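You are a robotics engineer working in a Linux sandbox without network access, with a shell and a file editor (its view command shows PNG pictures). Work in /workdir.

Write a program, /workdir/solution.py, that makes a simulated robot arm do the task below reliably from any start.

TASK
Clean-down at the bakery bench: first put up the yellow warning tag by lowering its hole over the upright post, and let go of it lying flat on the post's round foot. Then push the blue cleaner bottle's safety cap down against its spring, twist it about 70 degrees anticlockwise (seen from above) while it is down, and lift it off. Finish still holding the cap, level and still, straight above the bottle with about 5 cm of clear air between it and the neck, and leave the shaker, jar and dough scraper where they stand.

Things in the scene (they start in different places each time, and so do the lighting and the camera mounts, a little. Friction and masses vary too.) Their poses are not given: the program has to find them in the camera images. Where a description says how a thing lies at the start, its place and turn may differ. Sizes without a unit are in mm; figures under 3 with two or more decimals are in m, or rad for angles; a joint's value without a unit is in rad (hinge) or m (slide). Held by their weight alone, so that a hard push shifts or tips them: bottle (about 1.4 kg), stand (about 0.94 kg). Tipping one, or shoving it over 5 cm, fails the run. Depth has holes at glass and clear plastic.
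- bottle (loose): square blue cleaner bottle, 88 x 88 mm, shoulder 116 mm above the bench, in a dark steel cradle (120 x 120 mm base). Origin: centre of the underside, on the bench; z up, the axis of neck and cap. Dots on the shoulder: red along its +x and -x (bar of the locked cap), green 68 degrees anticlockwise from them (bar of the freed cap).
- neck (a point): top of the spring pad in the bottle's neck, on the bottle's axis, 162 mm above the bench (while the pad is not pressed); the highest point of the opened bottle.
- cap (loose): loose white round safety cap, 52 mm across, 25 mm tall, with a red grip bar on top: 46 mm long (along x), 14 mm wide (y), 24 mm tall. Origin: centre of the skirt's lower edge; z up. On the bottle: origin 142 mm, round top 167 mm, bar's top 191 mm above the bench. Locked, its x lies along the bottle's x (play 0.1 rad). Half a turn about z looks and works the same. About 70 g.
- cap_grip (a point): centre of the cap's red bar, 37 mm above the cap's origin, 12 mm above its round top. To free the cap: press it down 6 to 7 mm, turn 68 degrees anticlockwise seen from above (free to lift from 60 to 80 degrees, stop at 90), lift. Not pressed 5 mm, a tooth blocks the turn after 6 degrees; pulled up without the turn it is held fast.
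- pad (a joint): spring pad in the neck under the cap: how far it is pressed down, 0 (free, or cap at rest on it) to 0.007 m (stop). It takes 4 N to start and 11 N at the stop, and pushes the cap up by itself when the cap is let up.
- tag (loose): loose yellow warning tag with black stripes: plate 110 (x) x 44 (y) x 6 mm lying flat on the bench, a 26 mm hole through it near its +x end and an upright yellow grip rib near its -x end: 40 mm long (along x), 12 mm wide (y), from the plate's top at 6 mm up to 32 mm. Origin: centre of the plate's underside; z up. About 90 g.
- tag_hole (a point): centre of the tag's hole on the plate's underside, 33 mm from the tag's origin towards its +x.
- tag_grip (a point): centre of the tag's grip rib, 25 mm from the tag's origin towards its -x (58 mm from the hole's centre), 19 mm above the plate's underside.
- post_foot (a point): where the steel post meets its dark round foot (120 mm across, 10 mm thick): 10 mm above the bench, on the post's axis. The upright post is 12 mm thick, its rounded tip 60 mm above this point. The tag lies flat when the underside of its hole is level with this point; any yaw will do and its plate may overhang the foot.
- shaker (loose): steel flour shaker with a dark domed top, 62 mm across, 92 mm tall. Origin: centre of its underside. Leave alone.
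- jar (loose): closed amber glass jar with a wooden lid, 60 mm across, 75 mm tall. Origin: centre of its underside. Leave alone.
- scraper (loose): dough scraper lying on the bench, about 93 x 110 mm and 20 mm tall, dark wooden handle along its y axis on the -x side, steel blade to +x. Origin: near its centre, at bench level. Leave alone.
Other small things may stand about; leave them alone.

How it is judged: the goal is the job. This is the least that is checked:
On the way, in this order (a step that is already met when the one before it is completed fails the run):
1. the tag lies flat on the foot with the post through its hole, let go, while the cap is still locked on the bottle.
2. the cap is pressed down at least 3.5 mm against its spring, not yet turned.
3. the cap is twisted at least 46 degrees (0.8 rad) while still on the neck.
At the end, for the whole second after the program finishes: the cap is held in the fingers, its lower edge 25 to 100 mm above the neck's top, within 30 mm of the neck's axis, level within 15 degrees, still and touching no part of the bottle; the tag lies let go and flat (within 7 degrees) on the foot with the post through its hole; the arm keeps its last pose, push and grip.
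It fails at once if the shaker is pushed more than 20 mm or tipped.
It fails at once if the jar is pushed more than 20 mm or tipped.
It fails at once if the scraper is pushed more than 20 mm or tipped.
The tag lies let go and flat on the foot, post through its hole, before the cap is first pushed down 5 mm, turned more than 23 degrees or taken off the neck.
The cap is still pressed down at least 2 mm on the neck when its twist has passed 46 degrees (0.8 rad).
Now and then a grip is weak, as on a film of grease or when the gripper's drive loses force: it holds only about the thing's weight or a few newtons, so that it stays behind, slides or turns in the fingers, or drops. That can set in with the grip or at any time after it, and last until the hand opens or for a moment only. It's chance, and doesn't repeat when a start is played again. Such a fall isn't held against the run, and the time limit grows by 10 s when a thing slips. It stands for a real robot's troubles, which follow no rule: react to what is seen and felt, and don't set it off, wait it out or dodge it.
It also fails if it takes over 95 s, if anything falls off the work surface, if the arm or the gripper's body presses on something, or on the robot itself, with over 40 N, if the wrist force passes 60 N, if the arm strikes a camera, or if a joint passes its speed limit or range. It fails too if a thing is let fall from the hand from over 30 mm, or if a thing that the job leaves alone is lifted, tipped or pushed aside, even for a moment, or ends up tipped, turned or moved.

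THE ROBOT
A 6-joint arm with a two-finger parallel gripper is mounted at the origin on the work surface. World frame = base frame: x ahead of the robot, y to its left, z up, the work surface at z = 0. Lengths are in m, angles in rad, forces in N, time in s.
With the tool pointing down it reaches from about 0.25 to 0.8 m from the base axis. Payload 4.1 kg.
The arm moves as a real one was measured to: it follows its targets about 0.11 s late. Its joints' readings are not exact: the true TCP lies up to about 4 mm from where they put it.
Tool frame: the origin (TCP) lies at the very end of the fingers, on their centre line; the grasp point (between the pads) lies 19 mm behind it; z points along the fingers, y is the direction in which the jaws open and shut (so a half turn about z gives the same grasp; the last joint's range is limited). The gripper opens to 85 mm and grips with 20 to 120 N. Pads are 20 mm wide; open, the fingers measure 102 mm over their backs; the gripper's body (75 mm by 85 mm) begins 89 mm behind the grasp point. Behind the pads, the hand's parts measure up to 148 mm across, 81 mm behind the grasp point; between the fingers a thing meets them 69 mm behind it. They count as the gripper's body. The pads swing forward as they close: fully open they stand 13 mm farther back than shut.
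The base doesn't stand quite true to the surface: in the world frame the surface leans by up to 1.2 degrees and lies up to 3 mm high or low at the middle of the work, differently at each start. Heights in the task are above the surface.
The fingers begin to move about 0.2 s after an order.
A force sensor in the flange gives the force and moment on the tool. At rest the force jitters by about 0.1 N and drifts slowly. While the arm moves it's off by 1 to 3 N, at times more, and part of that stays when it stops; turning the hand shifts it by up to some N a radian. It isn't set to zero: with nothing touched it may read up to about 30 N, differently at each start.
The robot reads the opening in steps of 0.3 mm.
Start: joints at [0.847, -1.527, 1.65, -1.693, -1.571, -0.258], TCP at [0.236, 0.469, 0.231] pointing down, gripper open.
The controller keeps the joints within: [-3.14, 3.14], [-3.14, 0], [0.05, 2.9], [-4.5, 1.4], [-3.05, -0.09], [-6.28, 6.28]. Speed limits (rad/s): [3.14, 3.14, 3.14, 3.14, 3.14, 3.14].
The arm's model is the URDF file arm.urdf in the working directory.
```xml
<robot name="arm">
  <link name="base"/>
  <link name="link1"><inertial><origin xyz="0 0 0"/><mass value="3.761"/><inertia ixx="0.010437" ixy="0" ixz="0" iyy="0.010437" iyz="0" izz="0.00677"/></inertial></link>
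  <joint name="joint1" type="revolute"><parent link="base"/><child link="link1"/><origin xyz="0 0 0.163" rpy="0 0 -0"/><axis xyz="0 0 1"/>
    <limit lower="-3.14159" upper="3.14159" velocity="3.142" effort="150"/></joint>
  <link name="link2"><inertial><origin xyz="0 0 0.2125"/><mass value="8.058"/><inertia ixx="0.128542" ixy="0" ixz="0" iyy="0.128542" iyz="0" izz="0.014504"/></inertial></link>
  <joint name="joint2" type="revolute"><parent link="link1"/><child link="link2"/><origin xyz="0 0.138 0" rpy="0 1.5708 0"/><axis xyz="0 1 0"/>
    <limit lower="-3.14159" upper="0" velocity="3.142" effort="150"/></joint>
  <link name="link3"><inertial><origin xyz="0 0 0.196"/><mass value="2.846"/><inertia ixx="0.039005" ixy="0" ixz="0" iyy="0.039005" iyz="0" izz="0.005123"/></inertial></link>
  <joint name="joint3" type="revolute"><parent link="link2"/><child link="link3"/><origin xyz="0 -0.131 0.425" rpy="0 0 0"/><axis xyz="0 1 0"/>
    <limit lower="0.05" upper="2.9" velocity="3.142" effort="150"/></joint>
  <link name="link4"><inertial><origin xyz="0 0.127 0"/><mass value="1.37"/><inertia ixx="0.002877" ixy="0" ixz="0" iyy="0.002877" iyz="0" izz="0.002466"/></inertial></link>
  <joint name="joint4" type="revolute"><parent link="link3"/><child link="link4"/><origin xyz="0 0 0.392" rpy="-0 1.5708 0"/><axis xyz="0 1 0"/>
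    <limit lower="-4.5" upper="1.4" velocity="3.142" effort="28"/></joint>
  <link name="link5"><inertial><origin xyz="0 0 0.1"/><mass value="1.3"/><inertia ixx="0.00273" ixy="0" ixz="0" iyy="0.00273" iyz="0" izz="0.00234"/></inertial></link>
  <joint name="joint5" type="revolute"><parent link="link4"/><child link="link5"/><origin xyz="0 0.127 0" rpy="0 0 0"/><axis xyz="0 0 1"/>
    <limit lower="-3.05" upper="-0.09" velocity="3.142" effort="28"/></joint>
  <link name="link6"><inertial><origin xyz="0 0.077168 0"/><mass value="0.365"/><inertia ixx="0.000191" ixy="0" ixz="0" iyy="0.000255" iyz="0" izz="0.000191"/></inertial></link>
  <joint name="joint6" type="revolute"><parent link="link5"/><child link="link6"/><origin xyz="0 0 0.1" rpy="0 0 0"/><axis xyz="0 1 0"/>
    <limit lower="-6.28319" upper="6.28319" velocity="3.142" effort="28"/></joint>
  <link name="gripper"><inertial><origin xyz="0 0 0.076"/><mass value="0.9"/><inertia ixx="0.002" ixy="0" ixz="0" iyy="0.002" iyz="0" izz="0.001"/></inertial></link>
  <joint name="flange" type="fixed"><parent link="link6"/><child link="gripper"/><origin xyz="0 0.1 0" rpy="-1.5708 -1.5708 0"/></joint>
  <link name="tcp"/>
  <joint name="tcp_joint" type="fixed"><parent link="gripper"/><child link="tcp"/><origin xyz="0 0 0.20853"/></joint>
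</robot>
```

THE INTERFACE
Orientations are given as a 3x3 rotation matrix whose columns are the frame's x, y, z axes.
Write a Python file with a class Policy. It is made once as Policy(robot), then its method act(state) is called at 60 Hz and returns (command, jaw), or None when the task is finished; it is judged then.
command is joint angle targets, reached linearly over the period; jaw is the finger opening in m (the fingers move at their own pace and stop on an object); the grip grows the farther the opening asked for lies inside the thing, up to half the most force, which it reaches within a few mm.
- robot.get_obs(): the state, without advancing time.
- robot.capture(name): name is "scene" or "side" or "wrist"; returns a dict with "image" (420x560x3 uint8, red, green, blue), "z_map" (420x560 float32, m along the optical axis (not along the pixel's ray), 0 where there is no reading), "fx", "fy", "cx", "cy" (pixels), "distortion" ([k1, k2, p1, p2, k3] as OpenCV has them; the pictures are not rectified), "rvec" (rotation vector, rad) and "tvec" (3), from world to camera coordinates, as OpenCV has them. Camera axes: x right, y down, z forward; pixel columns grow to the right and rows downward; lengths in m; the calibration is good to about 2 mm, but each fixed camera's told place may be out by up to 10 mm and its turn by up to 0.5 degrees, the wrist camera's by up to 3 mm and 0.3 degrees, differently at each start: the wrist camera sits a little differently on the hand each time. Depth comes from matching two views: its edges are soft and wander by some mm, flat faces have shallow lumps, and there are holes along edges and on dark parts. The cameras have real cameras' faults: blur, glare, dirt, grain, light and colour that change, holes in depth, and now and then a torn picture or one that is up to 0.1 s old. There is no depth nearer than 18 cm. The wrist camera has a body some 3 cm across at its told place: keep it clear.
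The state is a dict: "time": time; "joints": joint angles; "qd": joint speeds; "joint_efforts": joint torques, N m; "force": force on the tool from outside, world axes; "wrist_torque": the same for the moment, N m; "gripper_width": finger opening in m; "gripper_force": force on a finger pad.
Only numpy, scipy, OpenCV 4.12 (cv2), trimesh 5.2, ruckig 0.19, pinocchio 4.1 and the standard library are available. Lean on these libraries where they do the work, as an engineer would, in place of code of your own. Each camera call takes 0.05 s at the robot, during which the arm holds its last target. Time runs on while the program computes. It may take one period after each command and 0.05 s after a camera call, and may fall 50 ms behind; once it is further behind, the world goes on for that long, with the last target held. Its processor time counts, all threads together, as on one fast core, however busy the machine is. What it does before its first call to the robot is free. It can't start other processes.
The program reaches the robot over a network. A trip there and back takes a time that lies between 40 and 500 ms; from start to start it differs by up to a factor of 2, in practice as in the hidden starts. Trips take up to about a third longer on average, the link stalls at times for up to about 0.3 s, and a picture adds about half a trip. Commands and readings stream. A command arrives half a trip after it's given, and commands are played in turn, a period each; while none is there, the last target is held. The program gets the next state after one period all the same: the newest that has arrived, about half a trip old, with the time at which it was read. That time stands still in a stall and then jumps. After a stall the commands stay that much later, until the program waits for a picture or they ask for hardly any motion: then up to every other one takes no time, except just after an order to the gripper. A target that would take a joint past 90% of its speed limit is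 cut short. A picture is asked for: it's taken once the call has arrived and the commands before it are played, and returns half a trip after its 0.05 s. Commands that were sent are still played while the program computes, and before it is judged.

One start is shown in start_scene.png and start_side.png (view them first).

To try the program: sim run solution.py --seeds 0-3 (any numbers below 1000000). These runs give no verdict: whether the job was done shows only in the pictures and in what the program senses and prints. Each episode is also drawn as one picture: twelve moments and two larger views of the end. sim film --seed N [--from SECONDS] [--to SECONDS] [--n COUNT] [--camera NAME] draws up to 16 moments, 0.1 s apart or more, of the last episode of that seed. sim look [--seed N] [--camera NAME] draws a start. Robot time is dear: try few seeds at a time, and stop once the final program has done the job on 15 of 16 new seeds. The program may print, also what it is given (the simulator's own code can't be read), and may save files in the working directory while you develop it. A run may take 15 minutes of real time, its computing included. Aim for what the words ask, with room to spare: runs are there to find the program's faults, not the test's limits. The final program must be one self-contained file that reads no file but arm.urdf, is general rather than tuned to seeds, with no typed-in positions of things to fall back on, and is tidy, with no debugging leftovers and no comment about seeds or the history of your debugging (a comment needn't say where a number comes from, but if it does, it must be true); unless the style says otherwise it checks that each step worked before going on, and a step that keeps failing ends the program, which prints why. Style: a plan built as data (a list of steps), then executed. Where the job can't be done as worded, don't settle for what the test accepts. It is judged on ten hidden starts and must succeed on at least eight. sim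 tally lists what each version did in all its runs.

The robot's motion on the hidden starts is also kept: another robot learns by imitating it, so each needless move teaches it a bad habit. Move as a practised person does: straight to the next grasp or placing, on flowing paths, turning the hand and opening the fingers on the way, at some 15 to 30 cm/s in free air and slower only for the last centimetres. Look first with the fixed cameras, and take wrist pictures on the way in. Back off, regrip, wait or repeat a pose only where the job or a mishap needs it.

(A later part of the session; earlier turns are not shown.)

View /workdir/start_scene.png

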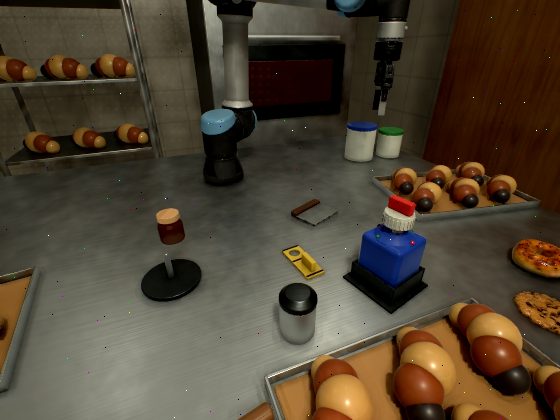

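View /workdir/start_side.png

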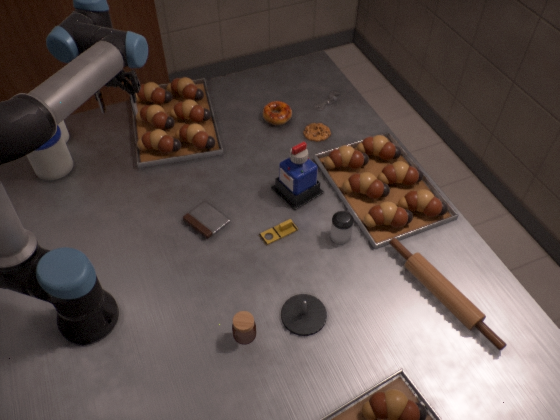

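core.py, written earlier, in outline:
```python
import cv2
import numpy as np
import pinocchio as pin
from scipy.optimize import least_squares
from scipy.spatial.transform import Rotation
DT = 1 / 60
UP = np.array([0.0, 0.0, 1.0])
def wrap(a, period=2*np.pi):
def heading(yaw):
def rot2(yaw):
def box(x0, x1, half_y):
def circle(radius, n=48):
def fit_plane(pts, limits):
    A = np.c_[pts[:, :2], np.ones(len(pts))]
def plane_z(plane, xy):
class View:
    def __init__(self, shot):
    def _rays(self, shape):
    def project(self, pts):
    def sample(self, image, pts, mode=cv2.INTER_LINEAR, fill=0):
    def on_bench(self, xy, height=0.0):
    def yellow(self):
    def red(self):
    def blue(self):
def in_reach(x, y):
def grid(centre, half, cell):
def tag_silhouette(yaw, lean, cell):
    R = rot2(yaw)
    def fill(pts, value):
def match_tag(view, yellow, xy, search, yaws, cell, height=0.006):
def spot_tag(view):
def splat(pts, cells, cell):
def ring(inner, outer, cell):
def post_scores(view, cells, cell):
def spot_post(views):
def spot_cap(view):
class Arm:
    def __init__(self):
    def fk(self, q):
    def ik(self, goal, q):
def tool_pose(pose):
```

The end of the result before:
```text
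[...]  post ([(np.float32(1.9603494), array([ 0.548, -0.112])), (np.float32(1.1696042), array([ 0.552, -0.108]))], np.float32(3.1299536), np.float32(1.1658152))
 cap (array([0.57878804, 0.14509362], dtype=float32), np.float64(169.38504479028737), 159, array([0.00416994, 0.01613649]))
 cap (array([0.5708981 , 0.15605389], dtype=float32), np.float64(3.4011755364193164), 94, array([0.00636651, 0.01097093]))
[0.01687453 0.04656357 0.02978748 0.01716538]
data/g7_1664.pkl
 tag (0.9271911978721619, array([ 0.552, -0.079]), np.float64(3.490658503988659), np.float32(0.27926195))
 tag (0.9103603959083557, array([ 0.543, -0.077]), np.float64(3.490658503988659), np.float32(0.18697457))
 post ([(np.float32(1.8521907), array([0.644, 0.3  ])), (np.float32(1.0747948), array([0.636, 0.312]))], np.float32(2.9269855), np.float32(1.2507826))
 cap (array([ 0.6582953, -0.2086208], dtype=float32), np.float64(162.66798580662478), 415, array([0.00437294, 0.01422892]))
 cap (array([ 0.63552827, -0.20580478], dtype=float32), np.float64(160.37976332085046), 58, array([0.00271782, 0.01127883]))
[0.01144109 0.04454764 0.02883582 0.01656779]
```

```bash
cd /workdir; (cat core.py; cat <<'E'
import pickle,os
class Policy:
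    def __init__(s,r):
        s.r=r;s.arm=Arm();s.g=s.run();s.d={};s.log=[]
    def act(s,st):
        s.st=st;s.log.append(st)
        return next(s.g,None)
    def go(s,legs):
        for p in smooth_path(s.pose,legs,.5):
            s.pose=p;s.q=s.arm.ik(tool_pose(p),s.q);yield s.q,s.jaw
        for _ in range(12): yield s.q,s.jaw
    def run(s):
        s.q=s.st['joints'].copy();T=s.arm.fk(s.q);s.pose=np.r_[T.translation,np.arctan2(T.rotation[1,0],T.rotation[0,0]),0,0];s.jaw=.04
        for n in('scene','side'): s.d[n]=s.r.capture(n)
        V=[View(s.d[n]) for n in('scene','side')]
        _,xy,yaw,_=max((spot_tag(v) for v in V),key=lambda b:b[0])
        post=spot_post(V)[0][0][1];cap,cy,_,_=spot_cap(V[0]);cy=np.pi+wrap(np.radians(cy),np.pi)
        g=xy-.025*heading(yaw)[:2]
        yield from s.go([(np.r_[g,.23,yaw,0,0],.3),(np.r_[g,.085,yaw,0,0],.2)])
        s.d['tag']=s.r.capture('wrist');s.d['tag_st']=s.r.get_obs()
        s.jaw=.012
        g2=post-.058*heading(np.pi)[:2]
        yield from s.go([(np.r_[g,.23,yaw,0,0],.3),(np.r_[g2,.23,np.pi,0,0],.3),(np.r_[g2,.10,np.pi,0,0],.2)])
        s.d['post']=s.r.capture('wrist');s.d['post_st']=s.r.get_obs()
        s.jaw=.04
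        yield from s.go([(np.r_[g2,.23,np.pi,0,0],.3),(np.r_[cap,.23,cy,0,0],.3)])
        s.d['cap']=s.r.capture('wrist');s.d['cap_st']=s.r.get_obs()
        s.d['log']=s.log
        k=len(os.listdir('data'));pickle.dump(s.d,open(f'data/h{k}_{os.getpid()}.pkl','wb'))
E
) > grab2.py; sim run grab2.py --seeds 8-11; cat > v4.py <<'E'
from core import *
import pickle,glob
R=[];Z=[]
for f in sorted(glob.glob('data/h*.pkl')):
    d=pickle.load(open(f,'rb'))
    R.append(np.hstack([d[n]['image'][...,::-1] for n in('tag','post','cap')]))
    z=[]
    for n,(a,b) in zip(('tag','post','cap'),((-.005,.035),(-.005,.035),(.15,.2))):
        v=View(d[n]);print(f,n,v.plane,d[n+'_st']['gripper_width']);c=cv2.applyColorMap(np.clip((v.height-a)/(b-a)*255,0,255).astype('uint8'),cv2.COLORMAP_TURBO);c[~v.valid]=0;z.append(c)
    Z.append(np.hstack(z))
cv2.imwrite('pics/a.png',np.vstack(R));cv2.imwrite('pics/b.png',np.vstack(Z))
E
python3 v4.py
```

View /workdir/pics/a.png

View /workdir/pics/b.png

```text
seed 8: ran (12.02 s, 0.08 s of it while the program computed)
  peaks (forces smoothed over 0.04 s; joint_speed as a share of its limit): {'wrist_N': 1.83, 'joint_speed': 0.43}
seed 9: ran (10.33 s, 0.08 s of it while the program computed)
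  peaks (forces smoothed over 0.04 s; joint_speed as a share of its limit): {'wrist_N': 1.81, 'joint_speed': 0.53}
seed 10: ran (11.01 s, 0.07 s of it while the program computed)
  peaks (forces smoothed over 0.04 s; joint_speed as a share of its limit): {'wrist_N': 1.85, 'joint_speed': 0.59}
seed 11: ran (11.26 s, 0.1 s of it while the program computed)
  peaks (forces smoothed over 0.04 s; joint_speed as a share of its limit): {'wrist_N': 1.83, 'joint_speed': 0.48}
seed 8 drawn, picture: /workdir/pics/film_12_8.png
seed 9 drawn, picture: /workdir/pics/film_12_9.png
seed 10 drawn, picture: /workdir/pics/film_12_10.png
seed 11 drawn, picture: /workdir/pics/film_12_11.png
4 run
data/h10_2450.pkl tag [-0.01931113  0.00022828  0.01175429] 0.039897
data/h10_2450.pkl post [-0.0202627   0.00122517  0.01238255] 0.011935
data/h10_2450.pkl cap [-0.01846544  0.00047479  0.01384312] 0.039897
data/h11_2447.pkl tag [-0.01018214 -0.00339032  0.00725682] 0.039897
data/h11_2447.pkl post [-0.01251544 -0.00285686  0.00982749] 0.011935
data/h11_2447.pkl cap [-0.00916319 -0.00488459  0.00760367] 0.039897
data/h8_2448.pkl tag [ 0.00318927 -0.00626497 -0.00260911] 0.039897
data/h8_2448.pkl post [ 0.00156963 -0.0049014  -0.00191008] 0.011935
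data/h8_2448.pkl cap [ 0.00648939 -0.00766838 -0.00500736] 0.039897
data/h9_2449.pkl tag [-0.02043831 -0.0100948   0.01177357] 0.039897
data/h9_2449.pkl post [-0.02050937 -0.01177056  0.01448918] 0.011935
data/h9_2449.pkl cap [-0.02290129 -0.01117562  0.01160466] 0.039897
```

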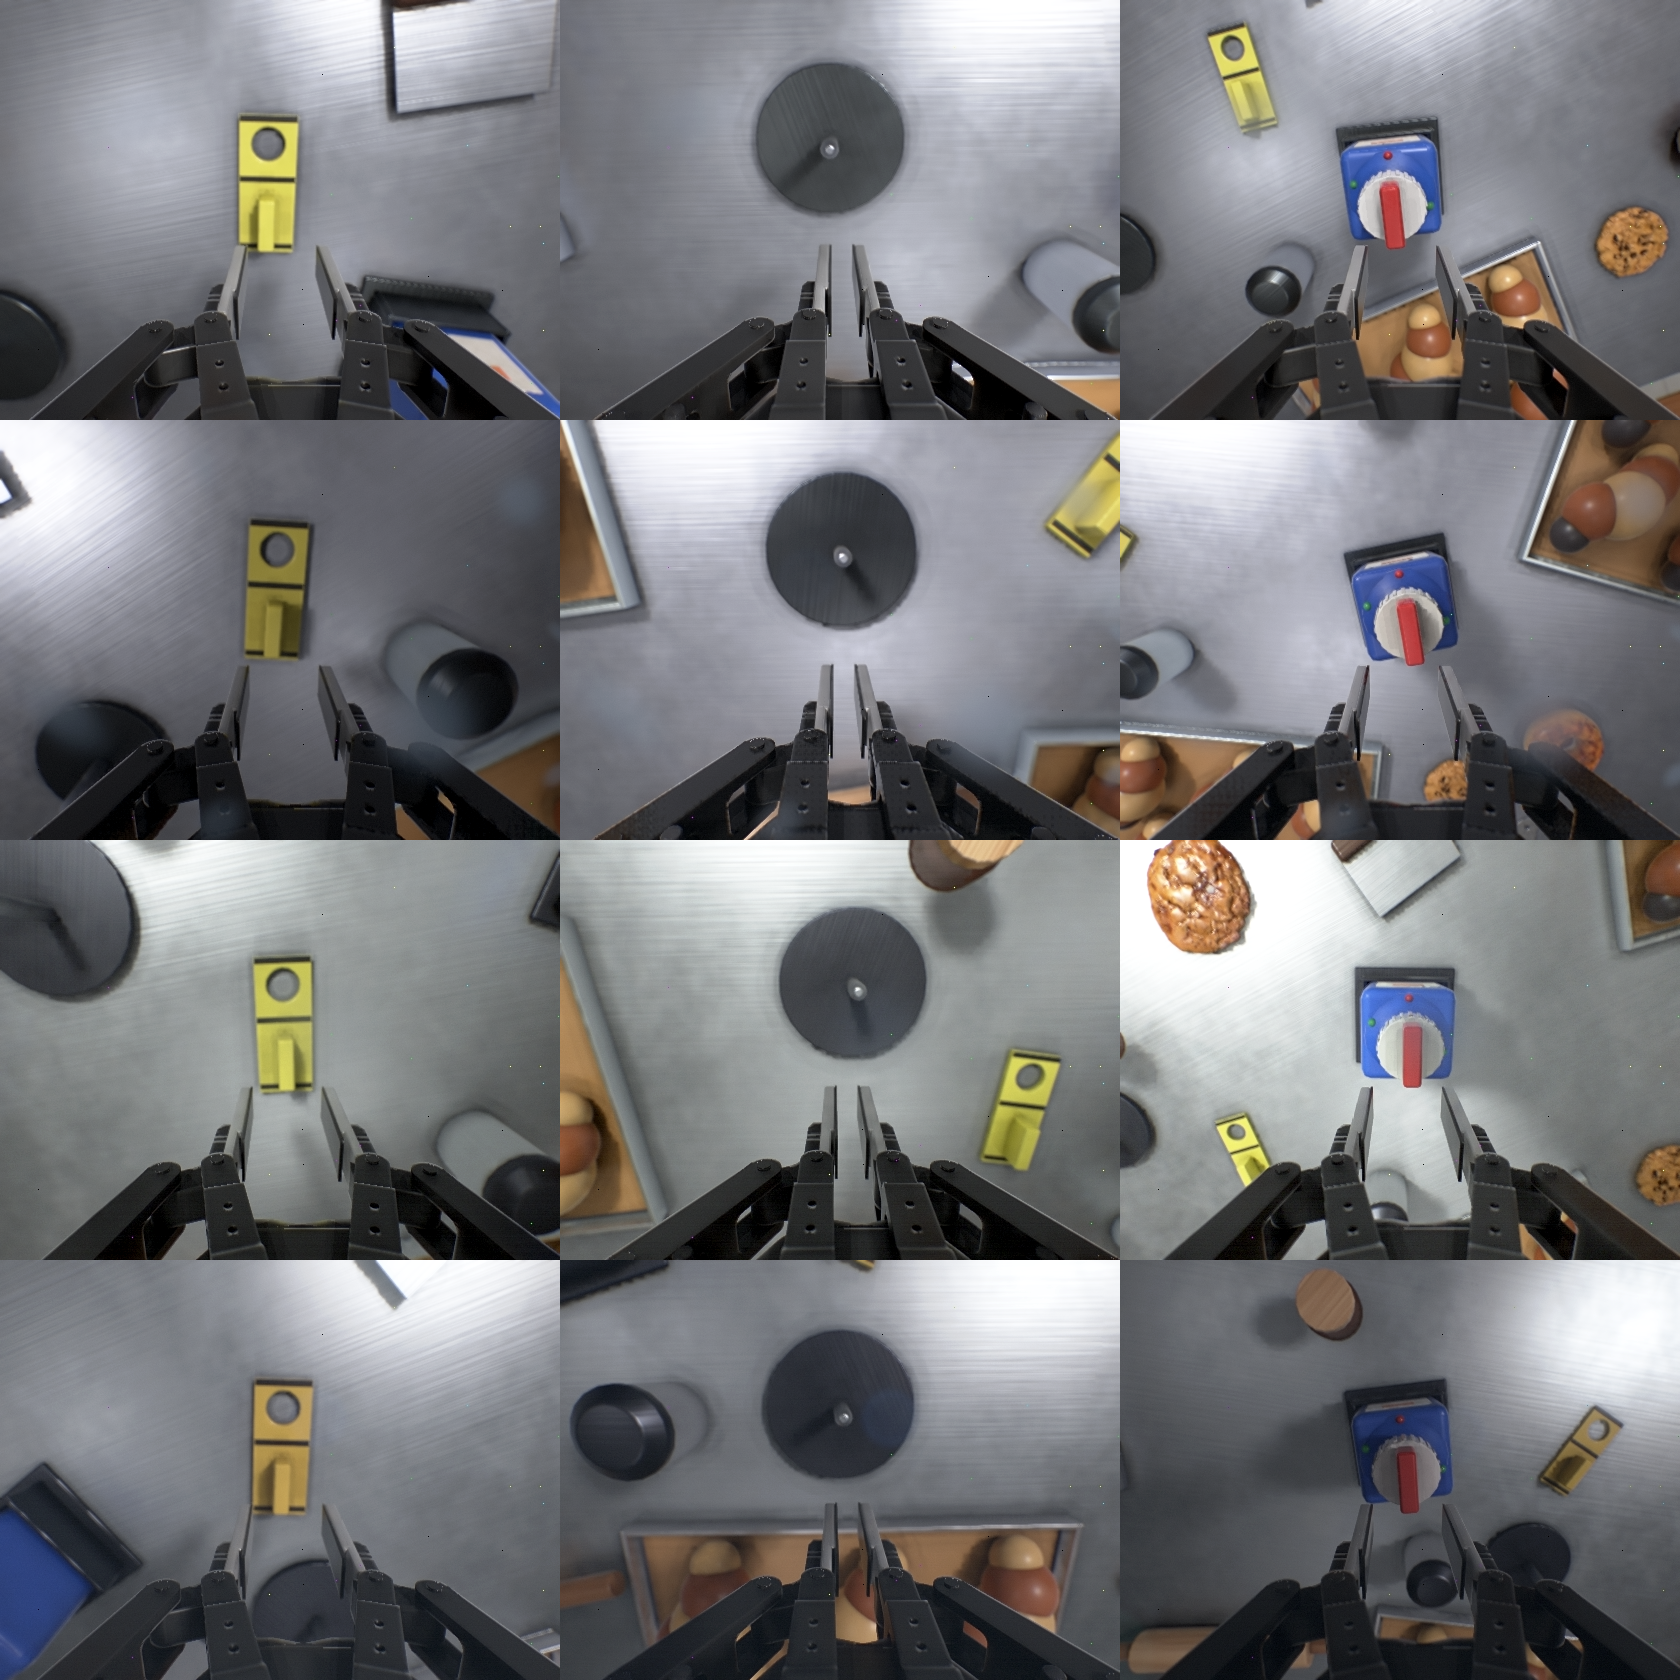

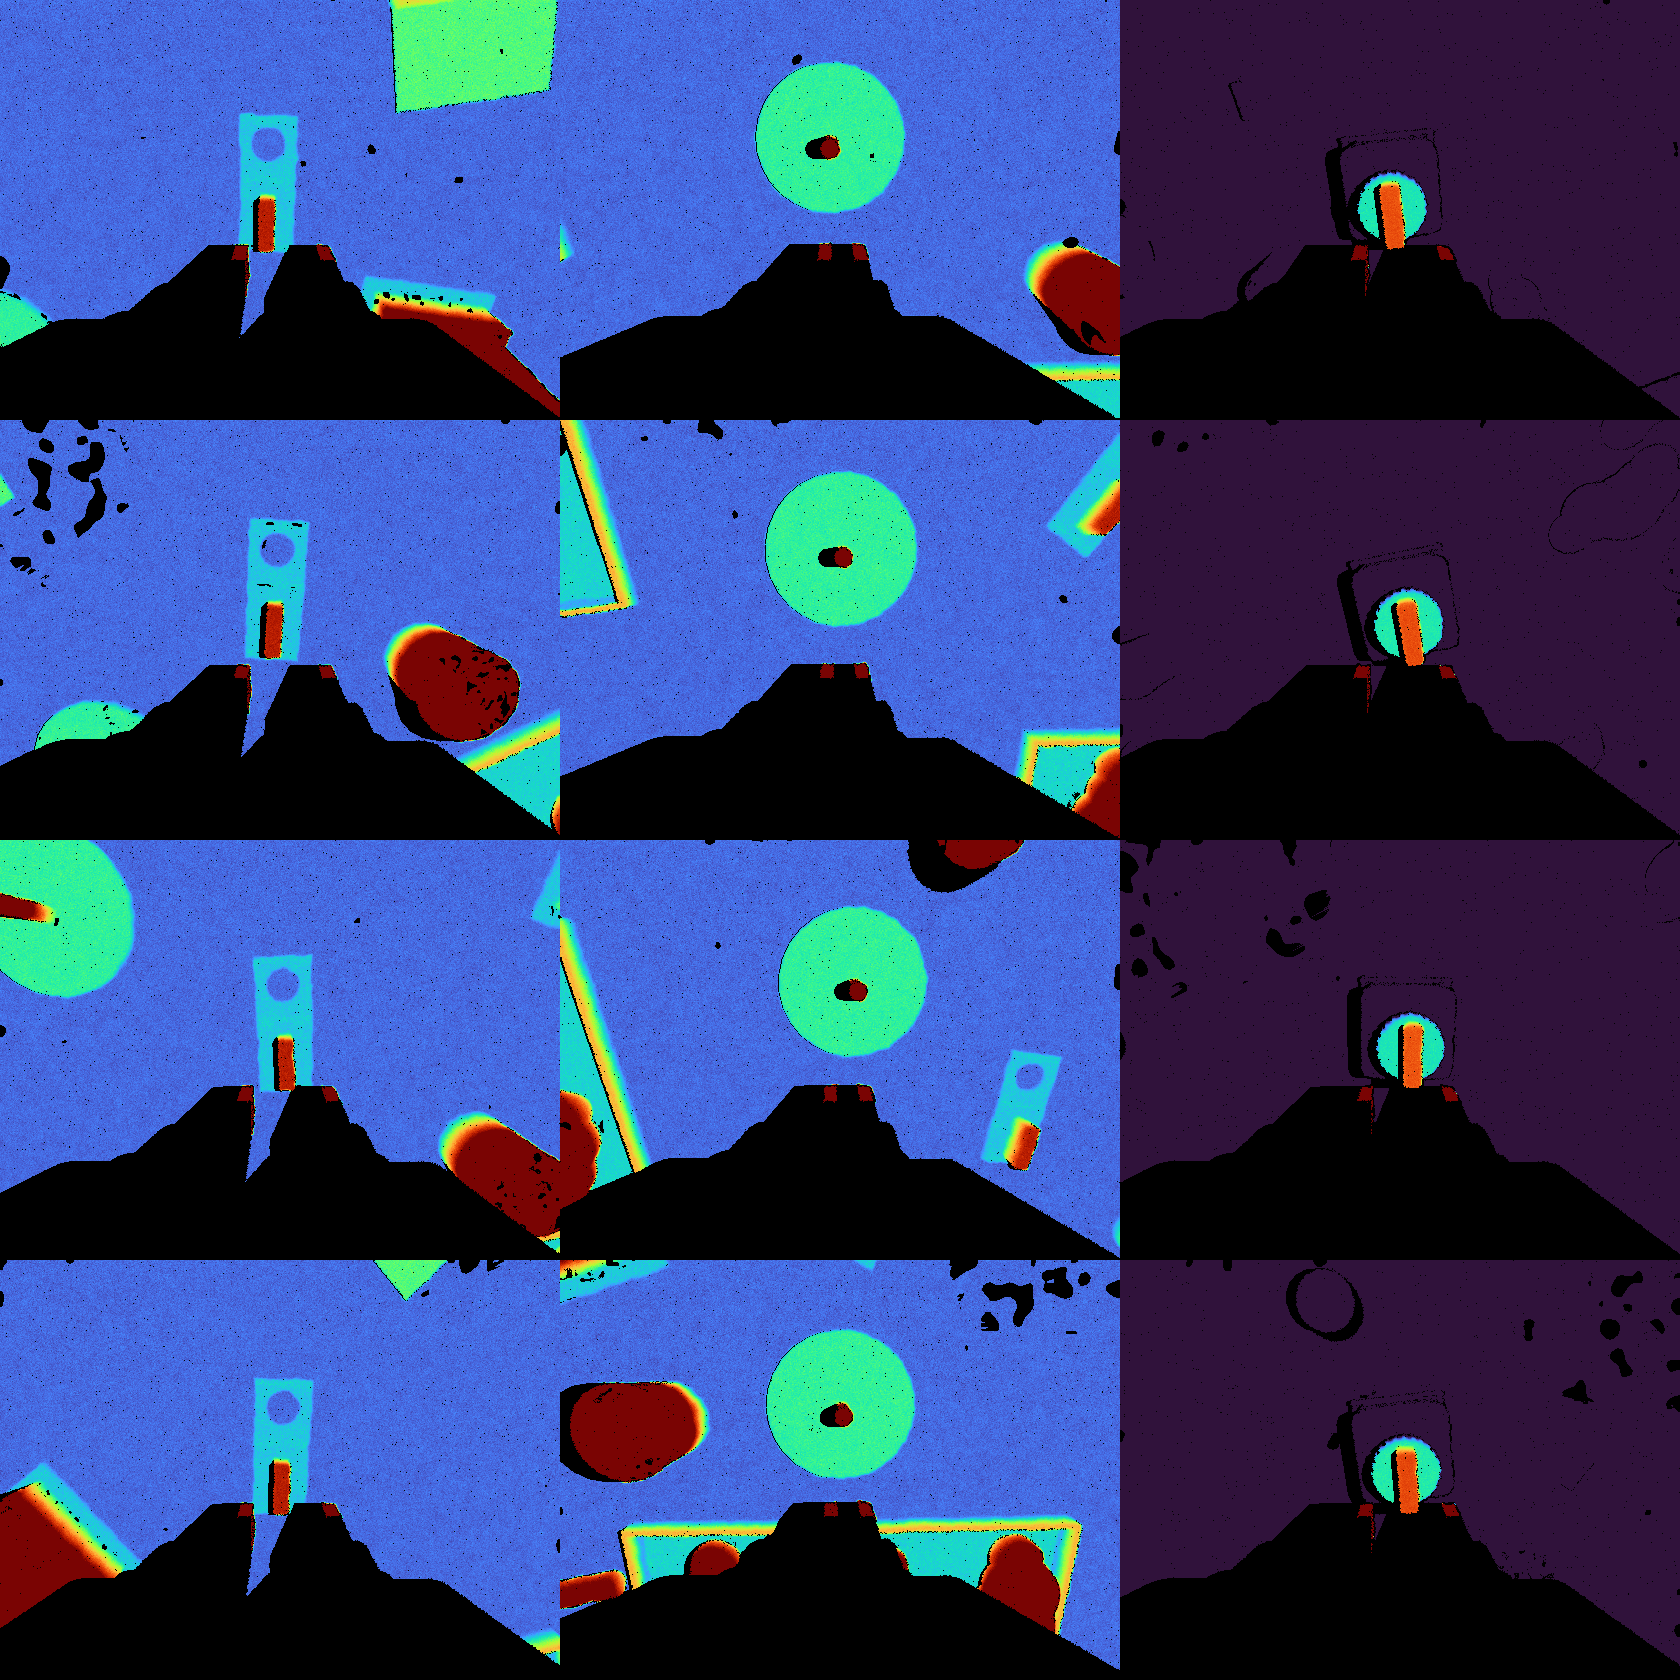

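```bash
cd /workdir; cat > v5.py <<'E'
from core import *
import pickle,glob
np.set_printoptions(precision=2,suppress=True,linewidth=170)
A=Arm();ims=[]
for f in sorted(glob.glob('data/h*.pkl')):
    d=pickle.load(open(f,'rb'));row=[]
    for n in('tag','post','cap'):
        v=View(d[n]);T=A.fk(d[n+'_st']['joints'])
        P=(v.xyz[v.valid]-T.translation)@T.rotation*1e3
        P=P[(abs(P[:,0])<25)&(abs(P[:,1])<45)&(P[:,2]<12)]
        o=[]
        for s in(-1,1):
            Q=P[P[:,1]*s>0];Q=Q[Q[:,0]>np.percentile(Q[:,0],80)-2.5]
            o.append(np.r_[len(Q),np.median(Q[:,0]),np.percentile(Q[:,1],[5,50,95]),np.percentile(Q[:,2],[90,97])])
        print(f[5:8],n,*o,'mid',((o[0]+o[1])/2)[[1,3,6]], (v.eye-T.translation)@T.rotation*1e3)
        im=np.zeros((200,560,3),'uint8')
        for p in P:
            cv2.circle(im,(int(280+p[1]*8),int(130-p[0]*6)),1,(0,255,0));cv2.circle(im,(int(280+p[1]*8),int(160+p[2]*6)),1,(0,0,255))
        row.append(im)
    ims.append(np.hstack(row))
cv2.imwrite('pics/a.png',np.vstack(ims))
for s in d['log'][::20]: print(round(s['time'],2),s['force'],s['wrist_torque'],s['gripper_width'])
E
python3 v5.py
```

View /workdir/pics/a.png

```text
h10 tag [165.     8.   -28.71 -25.32 -22.22  -5.9   -3.52] [157.     7.83  18.28  20.96  24.25  -6.25  -3.5 ] mid [ 7.92 -2.18 -3.51] [  79.89   -6.78 -189.48]
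h10 post [182.     8.03 -14.71 -11.38  -8.4   -4.56  -2.02] [174.     7.77   4.44   7.44  10.47  -4.22   0.33] mid [ 7.9  -1.97 -0.85] [  79.88   -6.78 -189.44]
h10 cap [188.     7.88 -28.81 -25.61 -22.27  -4.52  -3.26] [144.     7.69  18.38  21.16  24.36  -6.17  -3.8 ] mid [ 7.78 -2.22 -3.53] [  79.89   -6.8  -189.42]
h11 tag [147.     8.49 -27.28 -24.31 -21.18  -7.29  -5.88] [136.     8.37  19.42  22.35  25.92  -6.9   -5.49] mid [ 8.43 -0.98 -5.69] [  79.88   -6.77 -189.44]
h11 post [157.     8.47 -13.48 -10.18  -6.79  -5.79  -2.83] [144.     8.56   5.48   8.5   11.34  -4.43  -1.71] mid [ 8.52 -0.84 -2.27] [  79.88   -6.77 -189.43]
h11 cap [150.     8.5  -27.5  -24.25 -20.99  -6.88  -4.07] [129.     8.5   19.31  22.09  25.05  -7.77  -5.83] mid [ 8.5  -1.08 -4.95] [  79.89   -6.78 -189.42]
h8_ tag [178.     7.26 -25.41 -22.18 -19.05  -6.02  -3.21] [148.     7.18  21.13  23.89  27.14  -6.47  -4.22] mid [ 7.22  0.85 -3.71] [  79.88   -6.77 -189.43]
h8_ post [182.     7.27 -11.58  -8.41  -5.62  -4.08  -1.53] [174.     7.4    7.46  10.44  13.7   -4.75  -2.6 ] mid [ 7.33  1.01 -2.06] [  79.88   -6.77 -189.44]
h8_ cap [158.     7.46 -25.29 -22.29 -19.49  -5.68  -2.62] [152.     7.39  21.09  23.69  26.8   -6.87  -4.81] mid [ 7.42  0.7  -3.72] [  79.88   -6.8  -189.42]
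h9_ tag [142.     9.47 -25.47 -22.35 -19.61  -6.15  -3.73] [139.     9.27  21.49  24.25  27.54  -6.49  -3.44] mid [ 9.37  0.95 -3.59] [  79.89   -6.77 -189.44]
h9_ post [156.     9.49 -11.37  -8.17  -4.99  -4.92  -2.21] [144.     9.19   7.71  10.44  13.6   -4.62  -1.15] mid [ 9.34  1.13 -1.68] [  79.89   -6.78 -189.43]
h9_ cap [152.     9.42 -25.37 -22.12 -18.95  -6.44  -4.63] [143.     9.4   21.48  24.3   27.87  -6.28  -3.84] mid [ 9.41  1.09 -4.24] [  79.87   -6.76 -189.45]
0.0 [ -9.5   -6.36 -13.64] [ 0.14 -0.31  0.05] 0.08524999999999999
0.9 [ -9.82  -5.83 -13.39] [ 0.18 -0.27  0.05] 0.08524999999999999
1.23 [-10.5   -4.81 -15.16] [ 0.21 -0.25 -0.01] 0.040579
1.57 [ -9.79  -5.9  -14.45] [ 0.24 -0.23 -0.09] 0.039897
1.9 [ -9.55  -3.76 -13.66] [ 0.27 -0.17 -0.16] 0.039897
2.23 [-10.19  -1.98 -12.33] [ 0.29 -0.05 -0.21] 0.039897
2.57 [-11.11  -3.59 -12.57] [ 0.17 -0.06 -0.22] 0.039897
2.9 [-10.86  -1.58 -12.66] [ 0.23  0.02 -0.22] 0.039897
3.23 [-11.24  -2.66 -13.64] [ 0.24  0.04 -0.22] 0.039897
3.57 [-11.57  -2.89 -13.89] [ 0.24  0.05 -0.22] 0.039897
4.18 [-11.81  -2.53 -14.07] [ 0.26  0.04 -0.23] 0.039897
4.52 [-11.98  -2.37 -14.43] [ 0.26  0.05 -0.23] 0.011935
4.85 [-13.52  -2.76 -13.09] [ 0.27  0.23 -0.23] 0.011935
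5.18 [-13.43  -2.6  -14.26] [ 0.23  0.08 -0.22] 0.011935
5.52 [-12.61  -2.44 -11.6 ] [ 0.19 -0.06 -0.22] 0.011935
5.85 [-12.74  -1.87 -14.4 ] [ 0.18  0.1  -0.21] 0.011935
6.18 [-13.02  -2.66 -14.85] [ 0.2   0.12 -0.21] 0.011935
6.81 [-12.98  -3.33 -13.43] [ 0.19  0.11 -0.21] 0.011935
7.14 [-12.7   -3.13 -15.75] [ 0.21  0.12 -0.21] 0.035464
7.47 [-13.4   -2.42 -13.41] [ 0.31  0.05 -0.21] 0.039897
7.81 [-11.72  -2.37 -14.36] [ 0.19  0.12 -0.21] 0.039897
8.14 [-12.73  -2.53 -13.67] [ 0.18  0.14 -0.2 ] 0.039897
8.47 [-14.28  -3.51 -13.35] [ 0.04  0.28 -0.18] 0.039897
```

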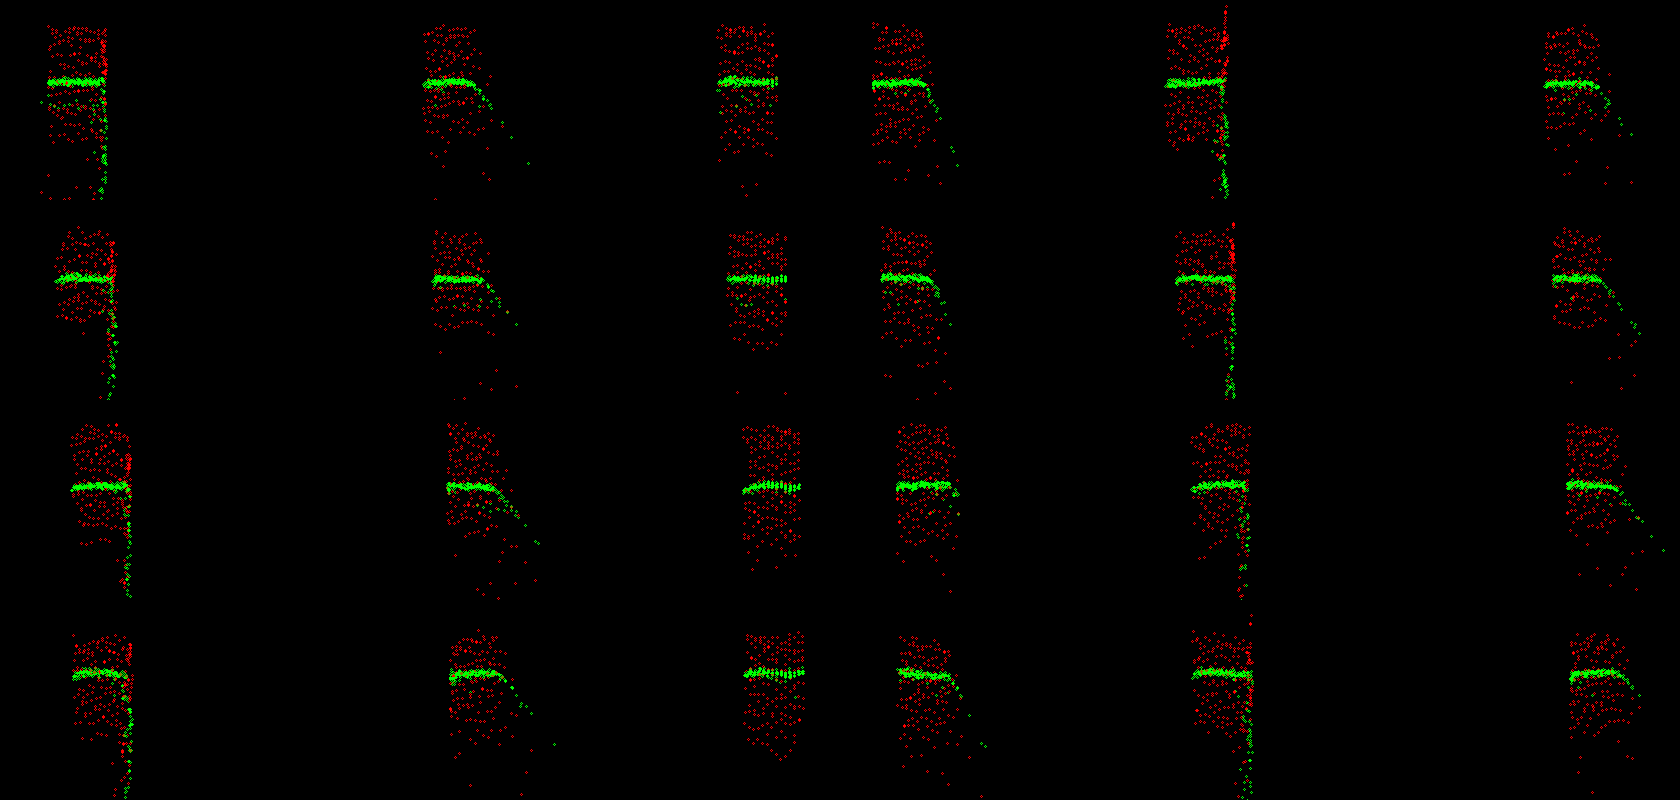

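```bash
cd /workdir; cat > v6.py <<'E'
from core import *
import pickle,glob
R=[]
for f in sorted(glob.glob('data/h*.pkl')):
    d=pickle.load(open(f,'rb'));v=View(d['tag']);y=v.yellow()
    p=np.median(v.xyz[(y>.2)&v.valid][:,:2],0).astype(float)
    s,xy,yaw=match_tag(v,y,p,.02,np.radians(np.arange(0,360,6)),.002)
    s,xy,yaw=match_tag(v,y,xy,.003,yaw+np.radians(np.arange(-4,4,.5)),.0005);print(s)
    g=grid((0,0),.065,.0003)@rot2(yaw).T+xy
    a=v.sample(v.rgb,v.on_bench(g,.006));yy=v.sample(y,v.on_bench(g,.006))
    prof=a[217+50:217+62,:,1].mean(0);print(np.round((np.where(np.diff(prof<.6*np.median(prof[250:350])))[0]+.5-217)*.3,1))
    v=View(d['cap']);r=v.red();p=np.median(v.xyz[(r>.3)&(v.height>.18)][:,:2],0).astype(float)
    g=v.on_bench(grid(p,.065,.0003),.191)
    cm=lambda x:cv2.applyColorMap(np.clip(x*255,0,255).astype('uint8'),cv2.COLORMAP_TURBO)
    R.append(np.hstack([np.clip(a,0,255).astype('uint8')[...,::-1],cm(yy),np.clip(v.sample(v.rgb,g),0,255).astype('uint8')[...,::-1],cm(v.sample(r,g))]))
cv2.imwrite('pics/a.png',np.vstack(R))
E
python3 v6.py
```

View /workdir/pics/a.png

```text
0.9559632539749146
[-47.2   4.6   8.5  50.6  59.2]
0.9532103538513184
[-51.4 -47.2   4.6   8.8  50.8  56. ]
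0.9572296738624573
[-51.2 -46.9   5.    8.8  50.8  55.6]
0.9366003274917603
[-60.2 -54.4 -52.4 -46.6   4.6   8.8  50.8  55.6]
```

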